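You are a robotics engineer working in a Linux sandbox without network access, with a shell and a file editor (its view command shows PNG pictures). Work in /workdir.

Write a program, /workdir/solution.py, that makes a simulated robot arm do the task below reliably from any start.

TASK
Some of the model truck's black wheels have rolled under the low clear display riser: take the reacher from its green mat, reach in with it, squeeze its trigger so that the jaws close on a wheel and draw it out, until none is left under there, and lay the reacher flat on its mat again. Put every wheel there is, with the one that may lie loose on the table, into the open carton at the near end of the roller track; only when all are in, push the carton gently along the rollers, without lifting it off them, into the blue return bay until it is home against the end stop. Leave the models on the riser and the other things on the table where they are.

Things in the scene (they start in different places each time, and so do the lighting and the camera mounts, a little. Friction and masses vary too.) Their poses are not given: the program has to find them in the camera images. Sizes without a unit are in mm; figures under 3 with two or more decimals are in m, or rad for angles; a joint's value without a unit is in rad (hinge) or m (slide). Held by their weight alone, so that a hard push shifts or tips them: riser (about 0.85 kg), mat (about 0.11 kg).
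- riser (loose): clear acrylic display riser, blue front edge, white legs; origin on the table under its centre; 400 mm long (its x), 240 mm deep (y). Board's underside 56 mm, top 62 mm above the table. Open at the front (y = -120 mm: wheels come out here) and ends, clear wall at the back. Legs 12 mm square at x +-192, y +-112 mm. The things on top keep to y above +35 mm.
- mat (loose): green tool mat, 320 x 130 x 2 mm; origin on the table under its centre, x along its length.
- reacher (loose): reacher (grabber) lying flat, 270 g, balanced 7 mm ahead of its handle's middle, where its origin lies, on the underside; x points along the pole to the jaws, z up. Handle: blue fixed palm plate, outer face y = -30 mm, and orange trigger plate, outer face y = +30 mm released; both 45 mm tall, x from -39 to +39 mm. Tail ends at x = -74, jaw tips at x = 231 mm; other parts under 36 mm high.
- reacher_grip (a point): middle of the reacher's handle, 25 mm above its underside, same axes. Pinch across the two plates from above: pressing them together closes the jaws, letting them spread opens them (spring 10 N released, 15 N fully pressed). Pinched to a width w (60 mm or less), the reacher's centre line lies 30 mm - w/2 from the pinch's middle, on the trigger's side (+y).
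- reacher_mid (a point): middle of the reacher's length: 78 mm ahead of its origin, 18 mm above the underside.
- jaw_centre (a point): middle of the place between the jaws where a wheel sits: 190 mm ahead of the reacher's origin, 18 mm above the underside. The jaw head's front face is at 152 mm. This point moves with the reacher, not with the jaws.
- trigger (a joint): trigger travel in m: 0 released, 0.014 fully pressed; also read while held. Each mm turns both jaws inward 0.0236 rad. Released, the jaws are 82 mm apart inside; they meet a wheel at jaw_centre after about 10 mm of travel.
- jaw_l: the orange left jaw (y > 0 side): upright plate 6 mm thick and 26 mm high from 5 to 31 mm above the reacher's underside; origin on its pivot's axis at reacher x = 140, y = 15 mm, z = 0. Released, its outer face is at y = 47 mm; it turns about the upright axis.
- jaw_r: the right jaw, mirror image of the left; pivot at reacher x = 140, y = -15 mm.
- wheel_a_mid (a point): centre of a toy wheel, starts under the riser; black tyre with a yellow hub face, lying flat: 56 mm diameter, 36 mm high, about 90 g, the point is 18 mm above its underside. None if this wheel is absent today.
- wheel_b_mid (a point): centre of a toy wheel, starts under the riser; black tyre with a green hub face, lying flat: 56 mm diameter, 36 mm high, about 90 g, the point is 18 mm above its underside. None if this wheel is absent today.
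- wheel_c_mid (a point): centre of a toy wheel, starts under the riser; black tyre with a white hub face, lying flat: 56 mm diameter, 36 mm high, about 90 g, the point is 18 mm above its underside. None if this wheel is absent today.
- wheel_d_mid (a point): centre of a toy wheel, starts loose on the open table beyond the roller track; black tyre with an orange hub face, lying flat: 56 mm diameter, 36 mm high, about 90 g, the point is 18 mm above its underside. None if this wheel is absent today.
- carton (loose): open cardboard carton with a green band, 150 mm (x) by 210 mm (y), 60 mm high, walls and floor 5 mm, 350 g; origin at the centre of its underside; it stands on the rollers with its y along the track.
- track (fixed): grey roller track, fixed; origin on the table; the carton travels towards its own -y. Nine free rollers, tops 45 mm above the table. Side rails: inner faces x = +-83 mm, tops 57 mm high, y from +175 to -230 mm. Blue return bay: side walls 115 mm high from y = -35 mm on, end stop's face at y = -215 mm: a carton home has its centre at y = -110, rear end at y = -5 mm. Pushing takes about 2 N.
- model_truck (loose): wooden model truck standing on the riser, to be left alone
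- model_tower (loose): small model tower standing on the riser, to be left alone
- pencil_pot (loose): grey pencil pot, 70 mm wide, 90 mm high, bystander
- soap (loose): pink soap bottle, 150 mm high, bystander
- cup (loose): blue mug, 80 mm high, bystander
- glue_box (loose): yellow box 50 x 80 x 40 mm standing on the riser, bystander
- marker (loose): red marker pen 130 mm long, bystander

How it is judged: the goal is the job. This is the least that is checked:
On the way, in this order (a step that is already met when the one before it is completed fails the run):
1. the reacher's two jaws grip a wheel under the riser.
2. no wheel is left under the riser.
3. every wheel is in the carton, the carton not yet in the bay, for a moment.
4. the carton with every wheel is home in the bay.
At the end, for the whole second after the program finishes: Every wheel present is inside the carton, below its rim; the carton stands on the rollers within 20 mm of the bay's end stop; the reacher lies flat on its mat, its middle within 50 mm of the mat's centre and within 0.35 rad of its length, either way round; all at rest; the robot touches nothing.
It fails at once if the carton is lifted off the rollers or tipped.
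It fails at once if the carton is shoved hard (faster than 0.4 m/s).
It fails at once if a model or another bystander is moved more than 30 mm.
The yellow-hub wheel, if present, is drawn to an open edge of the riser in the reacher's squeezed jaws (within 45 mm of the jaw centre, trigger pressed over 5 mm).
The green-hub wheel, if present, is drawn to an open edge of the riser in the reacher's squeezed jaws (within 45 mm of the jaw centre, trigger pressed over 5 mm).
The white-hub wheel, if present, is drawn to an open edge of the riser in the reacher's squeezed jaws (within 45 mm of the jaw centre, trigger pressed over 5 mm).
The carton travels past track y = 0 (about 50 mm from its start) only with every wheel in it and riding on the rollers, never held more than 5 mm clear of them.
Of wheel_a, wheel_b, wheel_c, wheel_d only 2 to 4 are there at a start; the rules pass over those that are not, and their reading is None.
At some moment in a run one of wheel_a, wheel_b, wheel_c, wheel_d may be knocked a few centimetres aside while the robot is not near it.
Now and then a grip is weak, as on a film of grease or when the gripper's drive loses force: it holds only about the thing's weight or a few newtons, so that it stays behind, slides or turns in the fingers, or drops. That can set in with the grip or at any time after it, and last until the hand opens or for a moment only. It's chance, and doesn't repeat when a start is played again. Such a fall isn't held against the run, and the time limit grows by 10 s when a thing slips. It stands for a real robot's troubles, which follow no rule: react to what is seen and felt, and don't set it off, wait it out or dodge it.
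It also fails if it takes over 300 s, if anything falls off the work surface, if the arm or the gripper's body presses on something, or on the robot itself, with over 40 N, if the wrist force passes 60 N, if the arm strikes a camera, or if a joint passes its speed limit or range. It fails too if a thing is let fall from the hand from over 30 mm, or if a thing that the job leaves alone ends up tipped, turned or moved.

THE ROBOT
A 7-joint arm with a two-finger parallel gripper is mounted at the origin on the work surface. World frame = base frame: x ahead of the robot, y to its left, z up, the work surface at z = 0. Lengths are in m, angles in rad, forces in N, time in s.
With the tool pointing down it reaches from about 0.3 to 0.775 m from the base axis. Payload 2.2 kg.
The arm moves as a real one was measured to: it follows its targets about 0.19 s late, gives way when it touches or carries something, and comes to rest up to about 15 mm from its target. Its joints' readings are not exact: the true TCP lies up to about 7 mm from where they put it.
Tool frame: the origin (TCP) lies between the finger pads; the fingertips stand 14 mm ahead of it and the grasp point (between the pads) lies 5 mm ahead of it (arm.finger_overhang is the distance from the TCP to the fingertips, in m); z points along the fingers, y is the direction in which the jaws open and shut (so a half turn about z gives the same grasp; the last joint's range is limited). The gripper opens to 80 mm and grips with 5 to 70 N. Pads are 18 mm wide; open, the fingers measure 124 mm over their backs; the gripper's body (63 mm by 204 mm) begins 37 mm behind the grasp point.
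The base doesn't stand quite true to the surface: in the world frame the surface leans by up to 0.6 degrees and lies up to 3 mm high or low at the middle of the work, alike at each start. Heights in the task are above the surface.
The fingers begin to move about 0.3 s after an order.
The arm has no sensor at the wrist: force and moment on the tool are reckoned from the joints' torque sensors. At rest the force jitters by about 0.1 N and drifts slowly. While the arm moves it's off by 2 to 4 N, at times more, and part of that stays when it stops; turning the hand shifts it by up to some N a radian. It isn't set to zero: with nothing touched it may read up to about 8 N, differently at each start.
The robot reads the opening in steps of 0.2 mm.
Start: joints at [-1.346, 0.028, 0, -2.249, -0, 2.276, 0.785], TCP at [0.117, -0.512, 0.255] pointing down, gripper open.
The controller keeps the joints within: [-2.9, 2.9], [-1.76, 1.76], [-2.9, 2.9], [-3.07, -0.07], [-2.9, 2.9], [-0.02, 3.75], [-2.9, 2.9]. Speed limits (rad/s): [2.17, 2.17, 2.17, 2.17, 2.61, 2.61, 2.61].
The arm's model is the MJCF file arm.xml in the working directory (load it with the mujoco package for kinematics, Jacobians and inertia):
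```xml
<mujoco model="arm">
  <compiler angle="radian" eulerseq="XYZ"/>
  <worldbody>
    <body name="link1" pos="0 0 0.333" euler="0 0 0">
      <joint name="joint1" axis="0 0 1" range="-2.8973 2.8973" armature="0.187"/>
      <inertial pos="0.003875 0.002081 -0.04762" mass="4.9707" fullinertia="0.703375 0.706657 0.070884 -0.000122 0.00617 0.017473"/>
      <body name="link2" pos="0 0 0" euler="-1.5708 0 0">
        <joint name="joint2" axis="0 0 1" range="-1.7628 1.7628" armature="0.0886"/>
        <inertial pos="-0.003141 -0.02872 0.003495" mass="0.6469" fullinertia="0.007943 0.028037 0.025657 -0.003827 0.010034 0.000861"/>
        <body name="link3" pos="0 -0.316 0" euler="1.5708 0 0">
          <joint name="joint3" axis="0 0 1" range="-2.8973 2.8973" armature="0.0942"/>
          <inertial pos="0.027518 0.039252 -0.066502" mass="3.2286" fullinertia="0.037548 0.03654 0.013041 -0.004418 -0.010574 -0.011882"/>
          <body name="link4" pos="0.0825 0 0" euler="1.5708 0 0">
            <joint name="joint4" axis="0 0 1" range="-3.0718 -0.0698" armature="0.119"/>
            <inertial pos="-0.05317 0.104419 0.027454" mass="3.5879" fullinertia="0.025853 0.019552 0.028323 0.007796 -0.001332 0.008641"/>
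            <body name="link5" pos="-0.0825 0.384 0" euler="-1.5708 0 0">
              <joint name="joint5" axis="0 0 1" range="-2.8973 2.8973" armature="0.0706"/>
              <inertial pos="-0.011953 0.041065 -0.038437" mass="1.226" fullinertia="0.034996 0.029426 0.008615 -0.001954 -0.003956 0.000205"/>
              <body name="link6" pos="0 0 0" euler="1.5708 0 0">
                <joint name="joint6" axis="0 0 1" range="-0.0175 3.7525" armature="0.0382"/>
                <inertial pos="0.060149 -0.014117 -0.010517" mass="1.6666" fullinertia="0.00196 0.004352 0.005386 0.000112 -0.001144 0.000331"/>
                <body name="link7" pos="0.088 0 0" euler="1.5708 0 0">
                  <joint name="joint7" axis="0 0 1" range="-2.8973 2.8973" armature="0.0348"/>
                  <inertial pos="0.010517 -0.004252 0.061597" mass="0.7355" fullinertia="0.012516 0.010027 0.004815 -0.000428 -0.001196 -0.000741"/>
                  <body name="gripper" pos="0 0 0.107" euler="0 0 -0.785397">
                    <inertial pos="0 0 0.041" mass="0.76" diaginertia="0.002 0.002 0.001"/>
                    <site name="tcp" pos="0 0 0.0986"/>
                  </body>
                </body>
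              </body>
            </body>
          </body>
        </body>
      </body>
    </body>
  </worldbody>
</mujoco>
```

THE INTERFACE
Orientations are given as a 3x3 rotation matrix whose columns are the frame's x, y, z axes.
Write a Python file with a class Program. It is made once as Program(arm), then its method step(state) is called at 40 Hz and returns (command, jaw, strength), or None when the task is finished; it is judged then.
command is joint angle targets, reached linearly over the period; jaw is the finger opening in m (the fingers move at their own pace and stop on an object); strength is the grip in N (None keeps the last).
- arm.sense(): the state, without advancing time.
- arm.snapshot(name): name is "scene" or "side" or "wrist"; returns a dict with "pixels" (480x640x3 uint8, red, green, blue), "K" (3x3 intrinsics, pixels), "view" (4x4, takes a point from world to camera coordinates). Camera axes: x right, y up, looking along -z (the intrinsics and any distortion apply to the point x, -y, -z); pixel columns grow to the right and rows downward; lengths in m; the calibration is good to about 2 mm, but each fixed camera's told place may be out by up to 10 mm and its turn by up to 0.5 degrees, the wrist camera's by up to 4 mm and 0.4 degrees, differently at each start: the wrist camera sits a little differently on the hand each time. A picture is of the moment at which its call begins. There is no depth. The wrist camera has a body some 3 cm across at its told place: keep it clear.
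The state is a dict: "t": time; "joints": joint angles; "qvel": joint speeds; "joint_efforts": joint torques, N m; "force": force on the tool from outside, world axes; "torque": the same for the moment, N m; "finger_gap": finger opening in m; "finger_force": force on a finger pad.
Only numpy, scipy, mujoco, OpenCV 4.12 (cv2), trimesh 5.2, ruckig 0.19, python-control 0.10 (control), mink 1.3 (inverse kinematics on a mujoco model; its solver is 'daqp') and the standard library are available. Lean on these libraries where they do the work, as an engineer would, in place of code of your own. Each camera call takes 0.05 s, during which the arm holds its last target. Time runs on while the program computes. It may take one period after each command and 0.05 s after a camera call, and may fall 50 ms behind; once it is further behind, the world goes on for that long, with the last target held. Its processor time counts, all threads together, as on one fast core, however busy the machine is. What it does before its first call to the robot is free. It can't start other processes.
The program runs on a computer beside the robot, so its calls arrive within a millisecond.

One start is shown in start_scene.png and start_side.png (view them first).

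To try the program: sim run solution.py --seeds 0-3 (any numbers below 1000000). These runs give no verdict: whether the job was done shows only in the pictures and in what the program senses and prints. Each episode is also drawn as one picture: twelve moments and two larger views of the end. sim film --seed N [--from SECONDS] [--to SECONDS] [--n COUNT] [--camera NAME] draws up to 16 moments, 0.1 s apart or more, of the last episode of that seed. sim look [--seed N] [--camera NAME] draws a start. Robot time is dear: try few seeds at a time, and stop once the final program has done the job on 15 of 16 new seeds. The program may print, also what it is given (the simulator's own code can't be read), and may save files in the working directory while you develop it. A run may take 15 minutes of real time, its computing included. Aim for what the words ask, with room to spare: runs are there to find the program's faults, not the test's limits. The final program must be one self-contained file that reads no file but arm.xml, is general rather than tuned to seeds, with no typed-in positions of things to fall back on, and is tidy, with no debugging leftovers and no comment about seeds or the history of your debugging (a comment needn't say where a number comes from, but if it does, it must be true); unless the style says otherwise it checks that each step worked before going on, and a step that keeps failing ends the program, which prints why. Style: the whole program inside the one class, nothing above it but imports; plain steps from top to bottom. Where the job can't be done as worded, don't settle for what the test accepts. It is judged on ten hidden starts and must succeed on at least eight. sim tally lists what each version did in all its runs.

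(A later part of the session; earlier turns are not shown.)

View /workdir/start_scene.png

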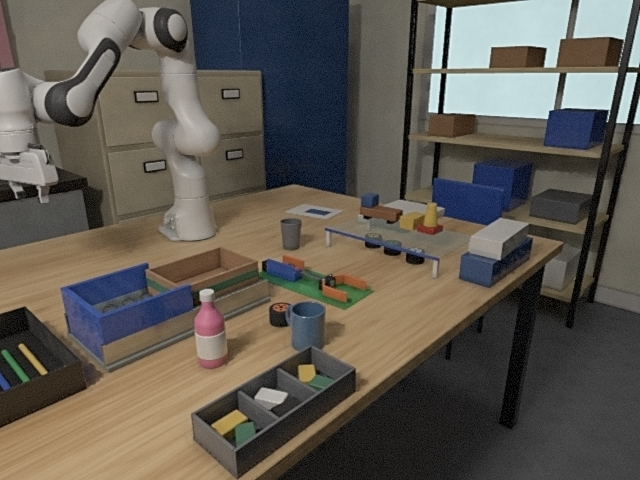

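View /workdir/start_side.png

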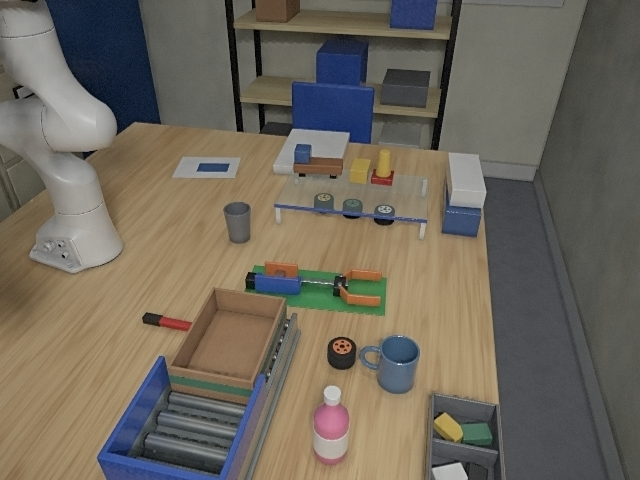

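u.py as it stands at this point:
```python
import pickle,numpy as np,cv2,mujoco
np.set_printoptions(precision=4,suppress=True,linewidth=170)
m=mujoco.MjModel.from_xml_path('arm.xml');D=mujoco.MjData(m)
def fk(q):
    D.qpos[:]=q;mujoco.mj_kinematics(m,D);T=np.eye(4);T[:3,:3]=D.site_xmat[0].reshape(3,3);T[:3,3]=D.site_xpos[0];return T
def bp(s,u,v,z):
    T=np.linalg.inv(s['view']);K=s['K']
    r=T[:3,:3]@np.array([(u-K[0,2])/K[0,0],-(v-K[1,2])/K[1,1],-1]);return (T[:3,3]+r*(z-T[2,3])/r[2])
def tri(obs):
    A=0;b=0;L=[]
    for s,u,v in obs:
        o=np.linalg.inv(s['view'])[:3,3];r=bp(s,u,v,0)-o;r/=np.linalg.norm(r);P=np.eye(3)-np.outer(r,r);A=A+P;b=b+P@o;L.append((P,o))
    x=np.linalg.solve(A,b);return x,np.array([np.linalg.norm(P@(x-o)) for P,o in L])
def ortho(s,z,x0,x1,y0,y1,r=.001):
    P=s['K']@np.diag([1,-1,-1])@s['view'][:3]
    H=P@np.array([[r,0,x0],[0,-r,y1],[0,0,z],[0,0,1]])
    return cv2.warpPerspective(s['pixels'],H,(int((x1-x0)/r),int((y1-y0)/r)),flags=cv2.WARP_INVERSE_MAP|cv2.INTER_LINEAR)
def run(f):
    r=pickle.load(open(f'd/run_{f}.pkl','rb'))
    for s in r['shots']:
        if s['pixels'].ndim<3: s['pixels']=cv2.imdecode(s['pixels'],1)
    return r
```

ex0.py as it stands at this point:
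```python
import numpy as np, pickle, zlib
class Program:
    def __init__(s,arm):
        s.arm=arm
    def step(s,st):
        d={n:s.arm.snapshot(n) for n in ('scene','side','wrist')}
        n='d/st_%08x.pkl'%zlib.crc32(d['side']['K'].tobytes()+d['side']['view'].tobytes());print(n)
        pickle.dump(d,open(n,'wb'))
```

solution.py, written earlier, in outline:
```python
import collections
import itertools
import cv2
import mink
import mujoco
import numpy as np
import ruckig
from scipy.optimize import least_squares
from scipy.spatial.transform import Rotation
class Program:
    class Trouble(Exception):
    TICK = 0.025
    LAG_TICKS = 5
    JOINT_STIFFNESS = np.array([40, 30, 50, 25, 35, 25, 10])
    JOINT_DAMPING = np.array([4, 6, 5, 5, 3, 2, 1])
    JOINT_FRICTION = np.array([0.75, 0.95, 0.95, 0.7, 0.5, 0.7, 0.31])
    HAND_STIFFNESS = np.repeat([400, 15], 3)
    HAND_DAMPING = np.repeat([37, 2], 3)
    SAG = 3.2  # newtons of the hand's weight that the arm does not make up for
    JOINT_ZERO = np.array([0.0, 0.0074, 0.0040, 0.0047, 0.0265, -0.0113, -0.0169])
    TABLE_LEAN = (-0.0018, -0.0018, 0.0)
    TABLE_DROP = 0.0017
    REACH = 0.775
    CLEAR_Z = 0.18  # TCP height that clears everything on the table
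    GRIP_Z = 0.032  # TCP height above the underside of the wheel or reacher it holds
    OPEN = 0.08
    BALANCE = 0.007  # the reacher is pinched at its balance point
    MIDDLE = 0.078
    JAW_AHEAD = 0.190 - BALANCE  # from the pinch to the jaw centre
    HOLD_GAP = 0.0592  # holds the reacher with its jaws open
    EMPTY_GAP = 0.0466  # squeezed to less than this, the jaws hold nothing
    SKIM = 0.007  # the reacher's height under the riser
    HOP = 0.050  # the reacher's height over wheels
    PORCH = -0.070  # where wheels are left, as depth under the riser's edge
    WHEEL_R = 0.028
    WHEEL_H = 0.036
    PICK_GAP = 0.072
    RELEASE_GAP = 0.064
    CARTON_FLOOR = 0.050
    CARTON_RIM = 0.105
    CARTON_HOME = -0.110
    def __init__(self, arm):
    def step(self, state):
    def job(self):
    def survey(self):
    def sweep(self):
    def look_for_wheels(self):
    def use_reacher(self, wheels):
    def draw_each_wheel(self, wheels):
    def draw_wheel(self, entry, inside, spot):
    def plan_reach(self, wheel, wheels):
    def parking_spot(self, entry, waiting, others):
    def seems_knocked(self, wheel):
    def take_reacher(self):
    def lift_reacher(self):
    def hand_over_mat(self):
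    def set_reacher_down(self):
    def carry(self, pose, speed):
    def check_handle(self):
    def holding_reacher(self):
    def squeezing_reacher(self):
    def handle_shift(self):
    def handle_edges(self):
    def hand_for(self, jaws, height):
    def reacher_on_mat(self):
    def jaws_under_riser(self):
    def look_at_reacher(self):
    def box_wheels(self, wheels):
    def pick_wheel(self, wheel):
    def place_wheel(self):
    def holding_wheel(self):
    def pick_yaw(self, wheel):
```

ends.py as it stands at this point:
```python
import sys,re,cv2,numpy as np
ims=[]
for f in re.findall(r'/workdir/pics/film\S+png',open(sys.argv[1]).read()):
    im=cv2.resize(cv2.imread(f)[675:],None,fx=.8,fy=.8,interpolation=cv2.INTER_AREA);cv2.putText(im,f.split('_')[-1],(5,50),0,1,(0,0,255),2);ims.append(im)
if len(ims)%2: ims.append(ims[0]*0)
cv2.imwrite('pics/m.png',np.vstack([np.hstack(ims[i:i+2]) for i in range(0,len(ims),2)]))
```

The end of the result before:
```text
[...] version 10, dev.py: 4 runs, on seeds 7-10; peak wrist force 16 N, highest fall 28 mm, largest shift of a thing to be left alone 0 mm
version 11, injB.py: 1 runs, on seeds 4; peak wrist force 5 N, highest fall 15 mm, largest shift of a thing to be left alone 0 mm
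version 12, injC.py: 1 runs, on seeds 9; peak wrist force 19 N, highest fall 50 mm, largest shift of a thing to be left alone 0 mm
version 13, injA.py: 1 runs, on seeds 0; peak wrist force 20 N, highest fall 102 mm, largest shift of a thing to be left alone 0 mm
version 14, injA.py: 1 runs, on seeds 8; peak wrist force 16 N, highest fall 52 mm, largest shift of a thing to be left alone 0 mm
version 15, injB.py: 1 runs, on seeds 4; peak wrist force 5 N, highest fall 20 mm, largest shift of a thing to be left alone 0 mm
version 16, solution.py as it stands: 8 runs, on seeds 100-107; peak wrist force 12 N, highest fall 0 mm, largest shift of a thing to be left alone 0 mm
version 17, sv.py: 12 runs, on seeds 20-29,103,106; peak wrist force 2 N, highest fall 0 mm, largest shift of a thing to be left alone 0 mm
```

```bash
cd /workdir; sed -n 900,1000p solution.py; cat > t1.py <<'E'
from u import *
a=run('328c9143')['shots'][0]['pixels'];b=run('3c1a2373')['shots'][0]['pixels']
r=run('9fd341fc')['shots'];print([(s['name'],s['t']) for s in r]);c=r[1]['pixels']
r=run('a6b901b8')['shots'];print([(s['name'],s['t']) for s in r]);w=[s for s in r if s['name']=='wrist']
cv2.imwrite('pics/m.png',np.vstack([np.hstack([a,b]),np.hstack([c,w[5]['pixels']]),np.hstack([w[2]['pixels'],w[6]['pixels']])])[...,::-1])
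E
python t1.py
```

View /workdir/pics/m.png

```text
    def wait(self, seconds):
        for _ in range(round(seconds / self.TICK)):
            yield

    def servo(self):
        """Joint targets for the present pose.

        The arm hangs on its targets by soft springs, so they are led by as much as it takes to overcome
        inertia, damping and friction, and a PI correction takes up the rest.
        """
        x, y, z, yaw = self.pose
        goal = np.linalg.inv(self.base) @ self.rigid(Rotation.from_euler("xz", (np.pi, yaw)), (x, y, z))
        self.tcp_task.set_target(mink.SE3.from_matrix(goal))
        for _ in range(3):
            self.ik.integrate_inplace(mink.solve_ik(self.ik, [self.tcp_task, self.elbow_task], 1.0, "daqp", 1e-6), 1.0)
        joints = self.ik.q - self.JOINT_ZERO
        self.targets.extend([joints] * max(1, self.targets.maxlen - len(self.targets)))

        before, now, after = self.targets[-3], self.targets[-2], self.targets[-1]
        speed = (after - before) / (2 * self.TICK)
        acceleration = np.clip((after - 2 * now + before) / self.TICK ** 2, -6, 6)
        jacobian, inertial = np.zeros((6, 7)), np.zeros(7)
        mujoco.mj_makeM(self.model, self.ik.data)
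        mujoco.mj_mulM(self.model, self.ik.data, inertial, acceleration)
        mujoco.mj_jacBody(self.model, self.ik.data, jacobian[:3], jacobian[3:], self.model.body("gripper").id)
        stiffness = np.diag(self.JOINT_STIFFNESS) + jacobian.T * self.HAND_STIFFNESS @ jacobian
        damping = np.diag(self.JOINT_DAMPING) + jacobian.T * self.HAND_DAMPING @ jacobian

        error = self.targets[0] - self.state["joints"]
        urge = np.clip((speed + 2.0 * error) / 0.01, -1, 1)
        torque = inertial + damping @ speed + self.JOINT_FRICTION * urge + self.SAG * jacobian[2]
        self.bias = np.clip(self.bias + 1.5 * self.TICK * error, -0.04, 0.04)
        return now + np.linalg.solve(stiffness, torque) + self.bias + 0.4 * error

    def kinematics(self, joints):
        self.data.qpos[:] = joints
        mujoco.mj_kinematics(self.model, self.data)
        tcp = self.data.site("tcp")
        return self.rigid(Rotation.from_matrix(tcp.xmat.reshape(3, 3)), tcp.xpos)

    def hand(self, joints):
        return self.base @ self.kinematics(joints + self.JOINT_ZERO)

    def measured_pose(self):
        hand = self.hand(self.state["joints"])
        return np.append(hand[:3, 3], self.wrist_yaw(hand[:2, 3], np.arctan2(hand[1, 0], hand[0, 0])))

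    def wrist_yaw(self, spot, yaw):
        """The same turn, counted from the middle of the last joint's range at that spot."""
        middle = np.arctan2(spot[1], spot[0]) + np.pi / 4
        return middle + self.wrapped(yaw - middle)

    # ------------------------------------------------------------------ geometry

    @staticmethod
    def at(pose, local):
        """Points given in a thing's frame, on the table."""
        c, s = np.cos(pose[2]), np.sin(pose[2])
        return np.asarray(local) @ np.array([[c, s], [-s, c]]) + pose[:2]

    @staticmethod
    def within(pose, points):
        """Points on the table, in a thing's frame."""
        c, s = np.cos(pose[2]), np.sin(pose[2])
        return (np.asarray(points) - pose[:2]) @ np.array([[c, -s], [s, c]])

    @staticmethod
    def bounding_box(points):
        """The tightest rectangle: its pose, with x along its length, then its length and width."""
        centre, (a, b), angle = cv2.minAreaRect(points.astype(np.float32))
        yaw = np.radians(angle + 90 * (b > a))
        return np.array([*centre, (yaw + np.pi / 2) % np.pi - np.pi / 2]), max(a, b), min(a, b)

    def rim(self, wheel):
        angles = np.linspace(0, 2 * np.pi, 36)
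        return wheel + self.WHEEL_R * np.c_[np.cos(angles), np.sin(angles)]

    @staticmethod
    def outline(x0, x1, y0, y1):
        xs, ys = np.arange(x0, x1, 0.005), np.arange(y0, y1, 0.005)
        return np.array([(x, y) for x in xs for y in (y0, y1)] + [(x, y) for x in (x0, x1) for y in ys])

    @staticmethod
    def rigid(rotation, position):
        matrix = np.eye(4)
        matrix[:3, :3], matrix[:3, 3] = rotation.as_matrix(), position
        return matrix

    @staticmethod
    def wrapped(angle):
        return (angle + np.pi) % (2 * np.pi) - np.pi
[('side', 0.0), ('wrist', 1.95), ('wrist', 2.725), ('wrist', 3.1)]
[('side', 0.0), ('wrist', 2.0167), ('wrist', 4.1167), ('wrist', 5.6917), ('wrist', 7.1417), ('side', 7.1417), ('scene', 7.1417), ('wrist', 9.4917), ('wrist', 11.4167), ('wrist', 13.0917), ('wrist', 14.6417)]
```

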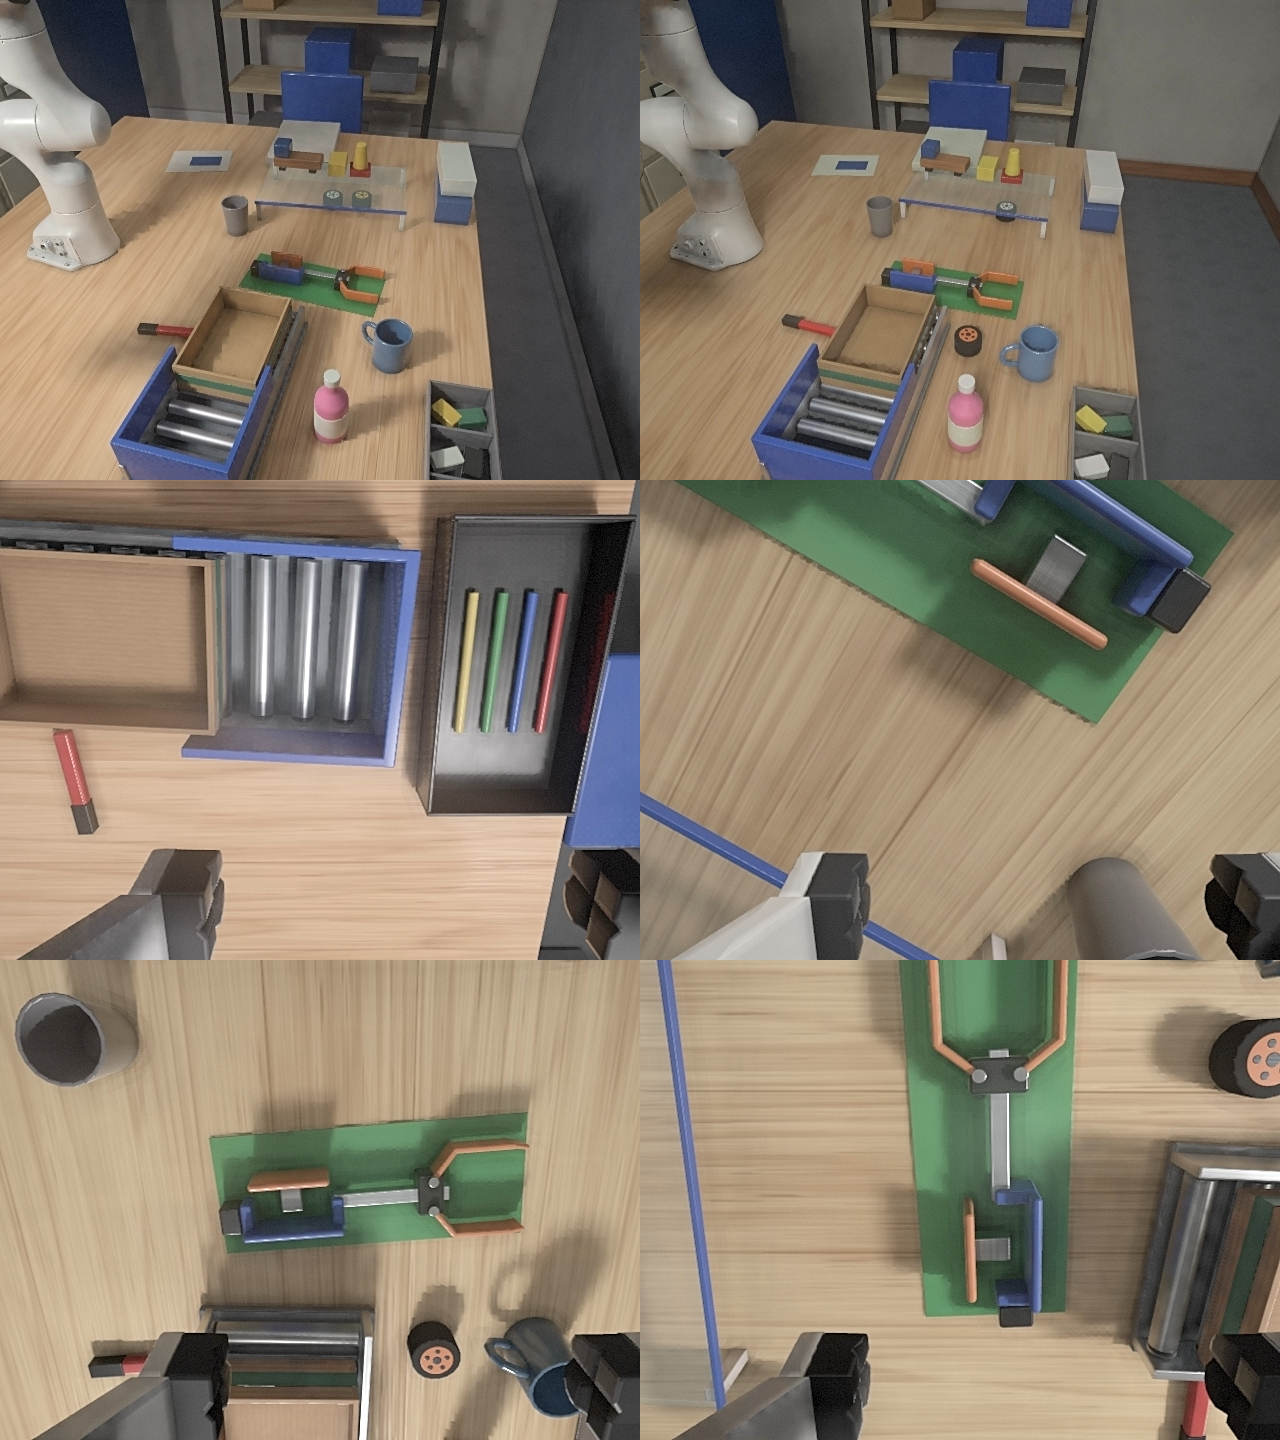

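```bash
cd /workdir; sim run ex0.py --seeds 30-45 | grep -o 'd/st_.*pkl' > d/list2; wc -l d/list2; cat > t1.py <<'E'
from u import *
import solution
P=solution.Program(None)
S=[run(h)['shots'][0] for h in '328c9143 3c1a2373 a6b901b8 9fd341fc'.split()]
o=[]
for s in S:
    im,seen,xy=P.plan_view(s,0.059)
    m=P.bluish(im)&seen
    f=np.log(im.astype(np.float32)+10); bl=f[...,2]-f[...,0]
    th=cv2.morphologyEx(bl,cv2.MORPH_TOPHAT,np.ones((21,21)))
    o.append(np.vstack([im,np.dstack([m*255,np.clip(th*400,0,255),P.green(im)*255]).astype(np.uint8)]))
cv2.imwrite('pics/m.png',np.hstack(o)[...,::-1])
E
python t1.py
```

View /workdir/pics/m.png

```text
16 d/list2
```

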